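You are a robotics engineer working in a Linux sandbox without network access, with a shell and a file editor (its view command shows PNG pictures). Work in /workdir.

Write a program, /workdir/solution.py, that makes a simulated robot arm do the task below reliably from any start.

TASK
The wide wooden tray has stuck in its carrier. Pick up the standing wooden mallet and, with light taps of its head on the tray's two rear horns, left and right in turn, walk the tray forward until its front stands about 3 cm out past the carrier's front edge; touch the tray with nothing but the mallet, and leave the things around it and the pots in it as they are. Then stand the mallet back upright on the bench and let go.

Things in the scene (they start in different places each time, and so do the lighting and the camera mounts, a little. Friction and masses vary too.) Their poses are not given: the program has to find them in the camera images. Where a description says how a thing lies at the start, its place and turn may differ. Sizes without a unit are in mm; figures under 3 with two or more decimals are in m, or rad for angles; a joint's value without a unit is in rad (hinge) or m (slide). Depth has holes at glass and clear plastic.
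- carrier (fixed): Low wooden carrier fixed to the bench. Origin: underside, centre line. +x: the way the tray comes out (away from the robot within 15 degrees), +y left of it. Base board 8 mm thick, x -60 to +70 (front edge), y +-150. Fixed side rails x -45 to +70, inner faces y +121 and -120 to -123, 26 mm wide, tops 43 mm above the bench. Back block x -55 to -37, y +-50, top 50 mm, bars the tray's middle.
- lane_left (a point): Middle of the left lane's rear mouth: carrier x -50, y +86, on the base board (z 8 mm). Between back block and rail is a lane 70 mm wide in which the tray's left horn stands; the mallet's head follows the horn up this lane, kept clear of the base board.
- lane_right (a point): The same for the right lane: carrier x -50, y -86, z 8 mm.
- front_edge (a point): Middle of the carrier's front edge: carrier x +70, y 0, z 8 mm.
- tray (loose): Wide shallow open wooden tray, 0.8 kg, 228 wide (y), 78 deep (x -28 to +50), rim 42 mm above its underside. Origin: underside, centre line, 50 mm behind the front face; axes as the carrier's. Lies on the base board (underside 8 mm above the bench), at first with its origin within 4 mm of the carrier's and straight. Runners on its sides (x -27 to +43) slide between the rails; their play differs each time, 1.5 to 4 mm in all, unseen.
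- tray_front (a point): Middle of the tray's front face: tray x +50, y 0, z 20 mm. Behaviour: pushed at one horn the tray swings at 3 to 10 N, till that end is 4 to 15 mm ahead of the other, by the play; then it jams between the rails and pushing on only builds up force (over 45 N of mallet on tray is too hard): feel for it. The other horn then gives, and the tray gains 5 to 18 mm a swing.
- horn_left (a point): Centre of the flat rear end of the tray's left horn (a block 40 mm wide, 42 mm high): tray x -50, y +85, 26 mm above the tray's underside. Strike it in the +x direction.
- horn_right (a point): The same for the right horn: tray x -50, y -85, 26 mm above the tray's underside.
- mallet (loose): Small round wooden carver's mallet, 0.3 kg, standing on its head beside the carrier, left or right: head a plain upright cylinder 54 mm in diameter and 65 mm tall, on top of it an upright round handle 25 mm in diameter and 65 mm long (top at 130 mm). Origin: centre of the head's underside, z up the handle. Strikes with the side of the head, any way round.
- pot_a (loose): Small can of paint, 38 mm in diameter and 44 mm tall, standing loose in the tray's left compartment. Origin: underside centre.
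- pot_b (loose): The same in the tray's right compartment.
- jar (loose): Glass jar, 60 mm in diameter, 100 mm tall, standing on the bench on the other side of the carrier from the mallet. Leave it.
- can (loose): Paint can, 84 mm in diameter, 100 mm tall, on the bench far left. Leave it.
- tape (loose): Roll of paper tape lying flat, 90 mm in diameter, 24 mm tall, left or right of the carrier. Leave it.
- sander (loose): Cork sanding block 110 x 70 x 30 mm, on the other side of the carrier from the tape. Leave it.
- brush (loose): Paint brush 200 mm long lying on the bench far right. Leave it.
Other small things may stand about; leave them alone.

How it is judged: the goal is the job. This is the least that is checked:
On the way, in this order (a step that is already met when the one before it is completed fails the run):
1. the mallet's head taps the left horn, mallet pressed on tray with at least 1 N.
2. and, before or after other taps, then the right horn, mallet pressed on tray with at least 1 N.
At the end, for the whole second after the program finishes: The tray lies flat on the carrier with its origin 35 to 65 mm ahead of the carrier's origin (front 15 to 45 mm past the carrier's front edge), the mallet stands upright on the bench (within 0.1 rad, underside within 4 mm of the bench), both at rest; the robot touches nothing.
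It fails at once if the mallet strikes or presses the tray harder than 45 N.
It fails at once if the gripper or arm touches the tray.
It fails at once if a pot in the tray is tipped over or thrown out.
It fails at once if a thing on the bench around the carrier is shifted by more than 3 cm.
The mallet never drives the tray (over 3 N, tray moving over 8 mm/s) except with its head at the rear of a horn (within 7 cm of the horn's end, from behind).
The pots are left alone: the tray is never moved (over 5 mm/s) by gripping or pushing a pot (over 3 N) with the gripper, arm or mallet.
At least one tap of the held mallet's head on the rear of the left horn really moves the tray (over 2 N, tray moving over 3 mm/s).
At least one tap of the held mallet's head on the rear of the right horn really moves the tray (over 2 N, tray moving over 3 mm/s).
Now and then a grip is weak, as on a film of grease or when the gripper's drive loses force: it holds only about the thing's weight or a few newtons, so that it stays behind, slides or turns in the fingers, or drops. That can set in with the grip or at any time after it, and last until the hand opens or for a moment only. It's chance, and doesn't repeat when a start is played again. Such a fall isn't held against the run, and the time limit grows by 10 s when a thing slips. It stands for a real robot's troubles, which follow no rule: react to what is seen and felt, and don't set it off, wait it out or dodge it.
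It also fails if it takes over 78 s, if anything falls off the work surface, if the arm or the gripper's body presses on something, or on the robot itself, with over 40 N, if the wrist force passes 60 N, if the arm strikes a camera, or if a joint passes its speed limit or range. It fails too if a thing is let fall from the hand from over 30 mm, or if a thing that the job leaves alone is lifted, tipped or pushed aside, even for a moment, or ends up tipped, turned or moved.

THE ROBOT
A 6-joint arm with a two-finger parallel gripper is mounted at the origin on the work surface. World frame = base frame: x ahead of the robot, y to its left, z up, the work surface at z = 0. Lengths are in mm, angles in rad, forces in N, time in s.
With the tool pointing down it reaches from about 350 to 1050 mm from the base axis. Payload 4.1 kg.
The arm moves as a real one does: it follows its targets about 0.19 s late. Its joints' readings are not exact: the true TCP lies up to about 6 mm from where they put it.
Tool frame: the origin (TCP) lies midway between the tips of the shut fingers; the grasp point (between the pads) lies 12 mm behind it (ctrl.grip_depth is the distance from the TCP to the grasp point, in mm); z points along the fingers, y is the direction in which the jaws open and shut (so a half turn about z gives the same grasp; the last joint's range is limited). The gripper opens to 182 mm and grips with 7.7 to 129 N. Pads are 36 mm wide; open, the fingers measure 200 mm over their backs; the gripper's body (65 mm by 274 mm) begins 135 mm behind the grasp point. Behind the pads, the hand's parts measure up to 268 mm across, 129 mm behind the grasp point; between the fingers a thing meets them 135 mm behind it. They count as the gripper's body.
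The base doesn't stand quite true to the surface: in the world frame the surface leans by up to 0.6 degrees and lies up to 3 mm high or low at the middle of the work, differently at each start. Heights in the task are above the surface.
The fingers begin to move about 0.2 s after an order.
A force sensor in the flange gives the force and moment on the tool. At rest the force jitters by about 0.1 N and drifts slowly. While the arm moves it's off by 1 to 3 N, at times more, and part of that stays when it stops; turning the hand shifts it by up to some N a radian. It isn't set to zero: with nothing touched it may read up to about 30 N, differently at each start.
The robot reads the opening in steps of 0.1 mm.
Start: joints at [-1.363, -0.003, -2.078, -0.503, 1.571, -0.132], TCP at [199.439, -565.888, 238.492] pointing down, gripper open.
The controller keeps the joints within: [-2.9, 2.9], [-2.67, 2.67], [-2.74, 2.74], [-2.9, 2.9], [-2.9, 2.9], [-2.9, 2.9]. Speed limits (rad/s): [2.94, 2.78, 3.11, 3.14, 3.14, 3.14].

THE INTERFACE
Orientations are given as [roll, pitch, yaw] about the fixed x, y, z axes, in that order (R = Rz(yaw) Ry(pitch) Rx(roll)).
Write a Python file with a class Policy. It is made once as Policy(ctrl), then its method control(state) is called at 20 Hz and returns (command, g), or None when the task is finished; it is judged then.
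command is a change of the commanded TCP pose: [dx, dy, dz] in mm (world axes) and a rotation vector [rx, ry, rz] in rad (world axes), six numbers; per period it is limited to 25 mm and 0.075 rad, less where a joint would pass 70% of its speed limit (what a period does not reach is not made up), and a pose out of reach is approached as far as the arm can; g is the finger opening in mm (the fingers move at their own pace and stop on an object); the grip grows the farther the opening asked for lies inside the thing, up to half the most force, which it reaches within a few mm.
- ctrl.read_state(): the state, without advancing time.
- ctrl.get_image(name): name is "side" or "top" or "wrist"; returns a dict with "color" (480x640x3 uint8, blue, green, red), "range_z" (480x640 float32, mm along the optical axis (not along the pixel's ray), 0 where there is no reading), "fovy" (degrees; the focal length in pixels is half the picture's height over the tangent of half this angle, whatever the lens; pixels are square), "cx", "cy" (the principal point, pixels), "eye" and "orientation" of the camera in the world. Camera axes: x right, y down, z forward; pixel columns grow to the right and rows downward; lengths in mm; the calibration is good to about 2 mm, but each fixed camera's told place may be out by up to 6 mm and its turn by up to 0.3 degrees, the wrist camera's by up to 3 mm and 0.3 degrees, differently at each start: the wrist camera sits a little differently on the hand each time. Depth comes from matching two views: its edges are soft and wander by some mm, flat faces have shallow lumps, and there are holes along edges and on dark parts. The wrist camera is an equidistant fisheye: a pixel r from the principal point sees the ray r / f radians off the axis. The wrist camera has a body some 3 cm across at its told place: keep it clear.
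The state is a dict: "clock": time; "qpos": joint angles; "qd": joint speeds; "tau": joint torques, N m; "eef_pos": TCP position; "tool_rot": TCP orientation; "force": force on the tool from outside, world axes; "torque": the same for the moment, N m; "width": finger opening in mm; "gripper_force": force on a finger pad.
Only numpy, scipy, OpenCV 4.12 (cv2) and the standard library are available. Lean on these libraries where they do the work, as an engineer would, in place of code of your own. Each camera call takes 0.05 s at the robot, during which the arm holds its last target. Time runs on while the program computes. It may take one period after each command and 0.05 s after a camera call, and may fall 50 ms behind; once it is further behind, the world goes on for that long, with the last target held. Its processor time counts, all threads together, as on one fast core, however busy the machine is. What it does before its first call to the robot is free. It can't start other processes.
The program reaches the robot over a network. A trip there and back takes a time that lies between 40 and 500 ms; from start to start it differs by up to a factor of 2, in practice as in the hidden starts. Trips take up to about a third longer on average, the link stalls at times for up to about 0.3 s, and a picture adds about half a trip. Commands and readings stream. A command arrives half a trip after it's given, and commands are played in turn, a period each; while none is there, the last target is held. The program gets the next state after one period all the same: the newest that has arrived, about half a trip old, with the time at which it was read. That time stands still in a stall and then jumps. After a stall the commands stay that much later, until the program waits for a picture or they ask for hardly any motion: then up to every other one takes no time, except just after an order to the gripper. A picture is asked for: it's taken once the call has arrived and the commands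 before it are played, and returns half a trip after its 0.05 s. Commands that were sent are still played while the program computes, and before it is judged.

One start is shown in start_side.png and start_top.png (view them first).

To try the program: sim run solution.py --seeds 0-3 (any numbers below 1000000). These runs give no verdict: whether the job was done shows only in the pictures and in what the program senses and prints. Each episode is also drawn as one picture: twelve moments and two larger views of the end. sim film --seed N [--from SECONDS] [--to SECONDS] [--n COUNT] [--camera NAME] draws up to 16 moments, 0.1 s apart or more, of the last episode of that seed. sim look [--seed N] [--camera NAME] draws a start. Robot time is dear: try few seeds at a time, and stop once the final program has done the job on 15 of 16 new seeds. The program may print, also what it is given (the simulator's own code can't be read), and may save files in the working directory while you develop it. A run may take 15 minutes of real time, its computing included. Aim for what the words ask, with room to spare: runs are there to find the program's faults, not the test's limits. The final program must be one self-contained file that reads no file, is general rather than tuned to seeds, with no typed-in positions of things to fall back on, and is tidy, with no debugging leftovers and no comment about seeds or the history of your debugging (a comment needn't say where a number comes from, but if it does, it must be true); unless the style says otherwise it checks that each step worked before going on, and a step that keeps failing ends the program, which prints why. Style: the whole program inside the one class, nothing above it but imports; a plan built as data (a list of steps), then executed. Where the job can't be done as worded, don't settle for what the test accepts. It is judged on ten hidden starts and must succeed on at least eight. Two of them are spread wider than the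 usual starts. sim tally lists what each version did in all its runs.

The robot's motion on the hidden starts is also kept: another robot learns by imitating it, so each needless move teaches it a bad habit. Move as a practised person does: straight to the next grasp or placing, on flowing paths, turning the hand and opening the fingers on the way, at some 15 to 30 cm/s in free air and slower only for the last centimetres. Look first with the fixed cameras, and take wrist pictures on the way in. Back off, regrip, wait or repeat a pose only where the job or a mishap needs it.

View /workdir/start_side.png

View /workdir/start_top.png

```bash
cd /workdir; ls -la; sim --help; sim run --help; sim look --help; sim film --help; nproc; python3 -V
```

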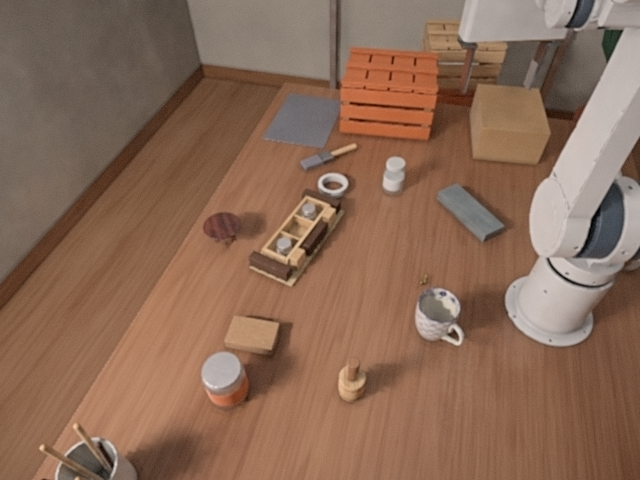

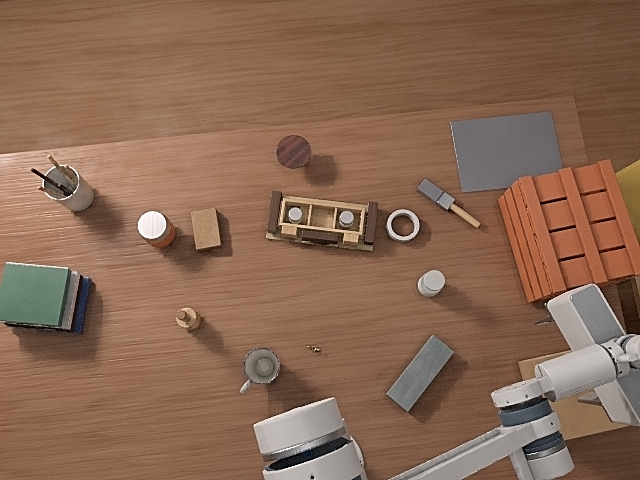

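```text
total 852
drwxr-xr-x  3 agent agent   4096 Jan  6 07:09 .
drwxr-xr-x 23 root  root    4096 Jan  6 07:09 ..
drwxr-xr-x  2 agent agent   4096 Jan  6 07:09 pics
-rw-r--r--  1 agent agent 413941 Jan  1  1970 start_side.png
-rw-r--r--  1 agent agent 440663 Jan  1  1970 start_top.png
usage: sim [-h] {run,look,film,tally} ...

positional arguments:
  {run,look,film,tally}

options:
  -h, --help            show this help message and exit
usage: sim run [-h] [--seeds SEEDS] [--film] program

positional arguments:
  program

options:
  -h, --help     show this help message and exit
  --seeds SEEDS
  --film
usage: sim look [-h] [--seed SEED] [--camera CAMERA]

options:
  -h, --help       show this help message and exit
  --seed SEED
  --camera CAMERA
usage: sim film [-h] [--seed SEED] [--from START] [--to STOP] [--n N]
                [--camera CAMERA]

options:
  -h, --help       show this help message and exit
  --seed SEED
  --from START
  --to STOP
  --n N
  --camera CAMERA
4
Python 3.13.15
```

```bash
cd /workdir; mkdir -p d; cat > grab.py <<'E'
import numpy as np, pickle, os, time
class Policy:
    def __init__(s, ctrl):
        s.c=ctrl; s.n=0
        st=ctrl.read_state()
        D={k:ctrl.get_image(k) for k in ('top','side','wrist')}
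        D['st']=st
        print(st, ctrl.read_state()['clock'], ctrl.grip_depth, [a for a in dir(ctrl) if a[0]!='_'])
        for k in ('top','side','wrist'): print(k,{a:b for a,b in D[k].items() if a not in('color','range_z')})
        i=0
        while os.path.exists(f'd/g{i}.pkl'): i+=1
        pickle.dump(D,open(f'd/g_{abs(D["top"]["eye"][0]):.2f}.pkl','wb'))
    def control(s,st):
        return None
E
time sim run grab.py --seeds 0-7; ls d pics
```

```text
seed 0: ran (1.92 s)
  peaks (forces smoothed over 0.04 s; joint_speed as a share of its limit): {'wrist_N': 0.03, 'joint_speed': 0.0}
  printed:
    {'clock': 0.0, 'qpos': array([-1.36350266, -0.00296157, -2.07835047, -0.50316252,  1.57079883,
           -0.1315112 ]), 'qd': array([ 4.39634640e-04, -2.98606020e-04, -8.45696404e-04, -1.28962959e-04,
           -7.20730902e-04, -3.67680460e-05]), 'tau': array([-7.52521422e-02, -2.82561711e+01,  3.73998749e+01, -6.48082404e+00,
            4.99468524e-03,  1.35210711e-03]), 'eef_pos': array([ 199.33878626, -565.42038589,  237.76870974]), 'tool_rot': array([-3.14140265e+00,  1.41737840e-03, -1.23199132e+00]), 'force': array([  3.79416123,   7.11258817, -11.90211587]), 'torque': array([ 0.23628288, -0.014233  ,  0.06829834]), 'gripper_force': 0.0, 'width': 182.1} 0.5667 11.5 ['MotionError', 'get_image', 'grip_depth', 'read_state']
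    top {'fovy': 43.39507242106567, 'cx': 313.4425603373583, 'cy': 247.5634162786171, 'eye': array([ 215.15146831,  -28.76186449, 1615.37543645]), 'orientation': array([-2.92079281,  0.00782377, -1.59044424])}
    side {'fovy': 56.216007796202774, 'cx': 321.1740925544177, 'cy': 246.07864460038502, 'eye': array([346.89116445, 719.47374864, 894.10880782]), 'orientation': array([-2.39881705, -0.01271818, -2.8400424 ])}
    wrist {'fovy': 65.70646984690485, 'cx': 323.1357973066239, 'cy': 236.69427019574732, 'eye': array([ 235.30641958, -636.27541498,  482.30298385]), 'orientation': array([ 2.92301096e+00,  1.47252357e-03, -2.80309477e+00])}
seed 1: ran (1.75 s)
  peaks (forces smoothed over 0.04 s; joint_speed as a share of its limit): {'wrist_N': 0.03, 'joint_speed': 0.0}
  printed:
    {'clock': 0.0, 'qpos': array([-1.36350403, -0.00295438, -2.07835649, -0.50316764,  1.57079563,
           -0.13149727]), 'qd': array([-5.37462717e-05,  1.82666945e-04, -2.02470394e-04,  4.43562985e-05,
            7.87887612e-04,  1.00717113e-03]), 'tau': array([ 2.31921037e-01, -2.84257935e+01,  2.87107109e+01, -6.47116399e+00,
            2.99020126e-02,  3.04992604e-03]), 'eef_pos': array([ 199.3365959 , -565.41885922,  237.76199032]), 'tool_rot': array([-3.14140478e+00,  1.42581349e-03, -1.23200663e+00]), 'force': array([ 1.00951075, -6.90882547, -3.07258017]), 'torque': array([0.03029805, 0.00707966, 0.01572054]), 'gripper_force': 0.0, 'width': 182.1} 0.4167 11.5 ['MotionError', 'get_image', 'grip_depth', 'read_state']
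    top {'fovy': 43.39507242106567, 'cx': 313.4425603373583, 'cy': 247.5634162786171, 'eye': array([ 210.02748818,   -8.62017212, 1637.23438613]), 'orientation': array([-2.92459035,  0.00776182, -1.60493571])}
    side {'fovy': 56.216007796202774, 'cx': 321.1740925544177, 'cy': 246.07864460038502, 'eye': array([353.42832372, 739.60188688, 903.99267538]), 'orientation': array([-2.40095504,  0.00611588, -2.87522639])}
    wrist {'fovy': 65.70646984690485, 'cx': 323.1357973066239, 'cy': 236.69427019574732, 'eye': array([ 235.29936683, -636.27840765,  482.30469838]), 'orientation': array([ 2.92300970e+00,  1.46800096e-03, -2.80310157e+00])}
seed 2: ran (2.0 s)
  peaks (forces smoothed over 0.04 s; joint_speed as a share of its limit): {'wrist_N': 0.02, 'joint_speed': 0.0}
  printed:
    {'clock': 0.0, 'qpos': array([-1.36348897, -0.00295715, -2.07835471, -0.50316163,  1.57079573,
           -0.13149312]), 'qd': array([-0.00031927, -0.00035562,  0.00071569,  0.00132756,  0.00066372,
           -0.00070673]), 'tau': array([-1.53048299e-01, -2.82274813e+01,  3.74159552e+01, -6.48443679e+00,
            5.81661920e-04, -2.54749153e-03]), 'eef_pos': array([ 199.34498779, -565.41510085,  237.76335788]), 'tool_rot': array([-3.14140449e+00,  1.42725377e-03, -1.23199572e+00]), 'force': array([ -0.28528701,  -2.5272995 , -10.24818831]), 'torque': array([ 0.05796639, -0.15289315,  0.03812283]), 'gripper_force': 0.0, 'width': 182.1} 0.6417 11.5 ['MotionError', 'get_image', 'grip_depth', 'read_state']
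    top {'fovy': 43.39507242106567, 'cx': 313.4425603373583, 'cy': 247.5634162786171, 'eye': array([ 204.85682217,   -4.42643446, 1640.1735771 ]), 'orientation': array([-2.91597923,  0.00424516, -1.64035008])}
    side {'fovy': 56.216007796202774, 'cx': 321.1740925544177, 'cy': 246.07864460038502, 'eye': array([341.37226817, 735.75014343, 929.23915178]), 'orientation': array([-2.40308946e+00,  1.12277083e-03, -2.84084685e+00])}
    wrist {'fovy': 65.70646984690485, 'cx': 323.1357973066239, 'cy': 236.69427019574732, 'eye': array([ 235.30451605, -636.27398687,  482.30634079]), 'orientation': array([ 2.92301016e+00,  1.47366198e-03, -2.80309340e+00])}
seed 3: ran (2.01 s)
  peaks (forces smoothed over 0.04 s; joint_speed as a share of its limit): {'wrist_N': 0.03, 'joint_speed': 0.0}
  printed:
    {'clock': 0.0, 'qpos': array([-1.36349097, -0.00295484, -2.07835805, -0.50316396,  1.57081158,
           -0.13150005]), 'qd': array([-5.14429044e-04,  4.22968328e-04,  1.48719822e-04,  6.18412566e-04,
            3.61172376e-05, -6.65119467e-04]), 'tau': array([-2.96409886e-01, -2.84525446e+01,  2.87006089e+01, -6.46686807e+00,
           -1.39863484e-02, -5.34418657e-04]), 'eef_pos': array([ 199.34850901, -565.41331913,  237.76051614]), 'tool_rot': array([-3.14138833e+00,  1.42846047e-03, -1.23199079e+00]), 'force': array([3.3961539 , 0.07780737, 0.4958053 ]), 'torque': array([-0.01412324, -0.04213622,  0.03645768]), 'gripper_force': 0.0, 'width': 182.1} 0.65 11.5 ['MotionError', 'get_image', 'grip_depth', 'read_state']
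    top {'fovy': 43.39507242106567, 'cx': 313.4425603373583, 'cy': 247.5634162786171, 'eye': array([ 205.57229204,  -13.75481944, 1634.20969926]), 'orientation': array([-2.92989185, -0.00582842, -1.49999776])}
    side {'fovy': 56.216007796202774, 'cx': 321.1740925544177, 'cy': 246.07864460038502, 'eye': array([317.48141404, 745.74101192, 885.49470596]), 'orientation': array([-2.36282891e+00,  2.71742419e-03, -2.85045973e+00])}
    wrist {'fovy': 65.70646984690485, 'cx': 323.1357973066239, 'cy': 236.69427019574732, 'eye': array([ 235.30903353, -636.27405157,  482.30416161]), 'orientation': array([ 2.92301104e+00,  1.47711953e-03, -2.80309021e+00])}
seed 4: ran (2.01 s)
  peaks (forces smoothed over 0.04 s; joint_speed as a share of its limit): {'wrist_N': 0.02, 'joint_speed': 0.0}
  printed:
    {'clock': 0.0, 'qpos': array([-1.36350175, -0.00295325, -2.07835415, -0.5031584 ,  1.57079769,
           -0.13150042]), 'qd': array([-0.00013334,  0.00026172,  0.00064715, -0.00038664, -0.00039193,
            0.00027344]), 'tau': array([ 1.87396210e-01, -2.84979507e+01,  3.72899369e+01, -6.46889372e+00,
            1.83441822e-02, -2.00692258e-03]), 'eef_pos': array([ 199.33815583, -565.41652796,  237.76065578]), 'tool_rot': array([-3.14140168e+00,  1.43350930e-03, -1.23200120e+00]), 'force': array([-8.55598808, -0.79880791, -2.54023266]), 'torque': array([-0.03874479,  0.2333557 ,  0.07969027]), 'gripper_force': 0.0, 'width': 182.1} 0.65 11.5 ['MotionError', 'get_image', 'grip_depth', 'read_state']
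    top {'fovy': 43.39507242106567, 'cx': 313.4425603373583, 'cy': 247.5634162786171, 'eye': array([ 208.64959412,  -18.95459102, 1640.57910838]), 'orientation': array([-2.91924397, -0.00325068, -1.50515279])}
    side {'fovy': 56.216007796202774, 'cx': 321.1740925544177, 'cy': 246.07864460038502, 'eye': array([366.64418193, 712.45972136, 919.98462045]), 'orientation': array([-2.41400473, -0.01196549, -2.8978712 ])}
    wrist {'fovy': 65.70646984690485, 'cx': 323.1357973066239, 'cy': 236.69427019574732, 'eye': array([ 235.29911959, -636.27948907,  482.30431647]), 'orientation': array([ 2.92300803e+00,  1.46919886e-03, -2.80310026e+00])}
seed 5: ran (2.0 s)
  peaks (forces smoothed over 0.04 s; joint_speed as a share of its limit): {'wrist_N': 0.03, 'joint_speed': 0.0}
  printed:
    {'clock': 0.0, 'qpos': array([-1.36349414, -0.00296362, -2.07835803, -0.50317147,  1.57080261,
           -0.13150693]), 'qd': array([ 0.00030231,  0.00094701, -0.00019771, -0.00063267,  0.00034053,
            0.00015289]), 'tau': array([-1.23775820e-01, -2.81585657e+01,  2.88081103e+01, -6.48415369e+00,
            1.23831252e-04,  1.51459622e-03]), 'eef_pos': array([ 199.34456758, -565.41749709,  237.76741323]), 'tool_rot': array([-3.14139936e+00,  1.41347517e-03, -1.23198708e+00]), 'force': array([ 1.55280143, -8.33861307, -1.65749714]), 'torque': array([-0.58343384, -0.0619067 , -0.25027078]), 'gripper_force': 0.0, 'width': 182.1} 0.65 11.5 ['MotionError', 'get_image', 'grip_depth', 'read_state']
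    top {'fovy': 43.39507242106567, 'cx': 313.4425603373583, 'cy': 247.5634162786171, 'eye': array([ 208.54676341,  -12.22642268, 1623.42763812]), 'orientation': array([-2.92435951,  0.01175987, -1.64842927])}
    side {'fovy': 56.216007796202774, 'cx': 321.1740925544177, 'cy': 246.07864460038502, 'eye': array([328.44296289, 728.73937332, 912.36450705]), 'orientation': array([-2.39296182,  0.02158399, -2.86692496])}
    wrist {'fovy': 65.70646984690485, 'cx': 323.1357973066239, 'cy': 236.69427019574732, 'eye': array([ 235.3058174 , -636.27322211,  482.3053311 ]), 'orientation': array([ 2.92301121e+00,  1.47256082e-03, -2.80309399e+00])}
seed 6: ran (1.92 s)
  peaks (forces smoothed over 0.04 s; joint_speed as a share of its limit): {'wrist_N': 0.02, 'joint_speed': 0.0}
  printed:
    {'clock': 0.0, 'qpos': array([-1.36350812, -0.00296169, -2.07835665, -0.50316567,  1.57078899,
           -0.13149413]), 'qd': array([-0.00036281,  0.00087883, -0.00048314,  0.00012086, -0.00030191,
            0.00043608]), 'tau': array([ 1.60248087e-01, -2.83549090e+01,  2.87372970e+01, -6.47146865e+00,
            2.60749874e-02,  1.41153048e-03]), 'eef_pos': array([ 199.33220219, -565.41994227,  237.76580167]), 'tool_rot': array([-3.14141204e+00,  1.42155209e-03, -1.23201386e+00]), 'force': array([-3.63852489,  9.52213942,  1.04512304]), 'torque': array([ 0.29624174,  0.13217394, -0.27290736]), 'gripper_force': 0.0, 'width': 182.1} 0.5667 11.5 ['MotionError', 'get_image', 'grip_depth', 'read_state']
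    top {'fovy': 43.39507242106567, 'cx': 313.4425603373583, 'cy': 247.5634162786171, 'eye': array([ 246.72804694,  -27.05701063, 1631.15798475]), 'orientation': array([-2.93893300e+00, -2.32943315e-03, -1.55210841e+00])}
    side {'fovy': 56.216007796202774, 'cx': 321.1740925544177, 'cy': 246.07864460038502, 'eye': array([353.36725411, 724.9146706 , 906.00200062]), 'orientation': array([-2.38748149, -0.02180683, -2.86129734])}
    wrist {'fovy': 65.70646984690485, 'cx': 323.1357973066239, 'cy': 236.69427019574732, 'eye': array([ 235.30067118, -636.27711933,  482.30490575]), 'orientation': array([ 2.92301005e+00,  1.46854639e-03, -2.80310001e+00])}
seed 7: ran (1.82 s)
  peaks (forces smoothed over 0.04 s; joint_speed as a share of its limit): {'wrist_N': 0.04, 'joint_speed': 0.0}
  printed:
    {'clock': 0.0, 'qpos': array([-1.36349776, -0.0029573 , -2.07835889, -0.50317316,  1.570804  ,
           -0.13150535]), 'qd': array([-2.76500570e-04,  7.34655800e-05, -2.76262640e-05,  8.57612137e-04,
            1.12598465e-03, -3.23873160e-04]), 'tau': array([-2.48465111e-01, -2.82049224e+01,  2.87876793e+01, -6.47655479e+00,
           -9.10550940e-03, -4.73644681e-03]), 'eef_pos': array([ 199.34287118, -565.4177543 ,  237.76351949]), 'tool_rot': array([-3.14139726e+00,  1.41873403e-03, -1.23199228e+00]), 'force': array([ 2.01246784, -6.67684183,  0.71795071]), 'torque': array([-0.14461593, -0.05898289, -0.07657892]), 'gripper_force': 0.0, 'width': 182.1} 0.4833 11.5 ['MotionError', 'get_image', 'grip_depth', 'read_state']
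    top {'fovy': 43.39507242106567, 'cx': 313.4425603373583, 'cy': 247.5634162786171, 'eye': array([ 187.99811595,  -31.50152368, 1616.76494778]), 'orientation': array([-2.90391525e+00,  8.51444474e-04, -1.48812971e+00])}
    side {'fovy': 56.216007796202774, 'cx': 321.1740925544177, 'cy': 246.07864460038502, 'eye': array([324.76195426, 713.40265941, 913.27704085]), 'orientation': array([-2.42945405,  0.02528219, -2.86787611])}
    wrist {'fovy': 65.70646984690485, 'cx': 323.1357973066239, 'cy': 236.69427019574732, 'eye': array([ 235.30263369, -636.27551631,  482.30894393]), 'orientation': array([ 2.92301195e+00,  1.47465546e-03, -2.80309132e+00])}
8 run
d:
g_188.00.pkl
g_204.86.pkl
g_205.57.pkl
g_208.55.pkl
g_208.65.pkl
g_210.03.pkl
g_215.15.pkl
g_246.73.pkl

pics:

real	0m11.078s
user	0m0.024s
sys	0m0.008s
```

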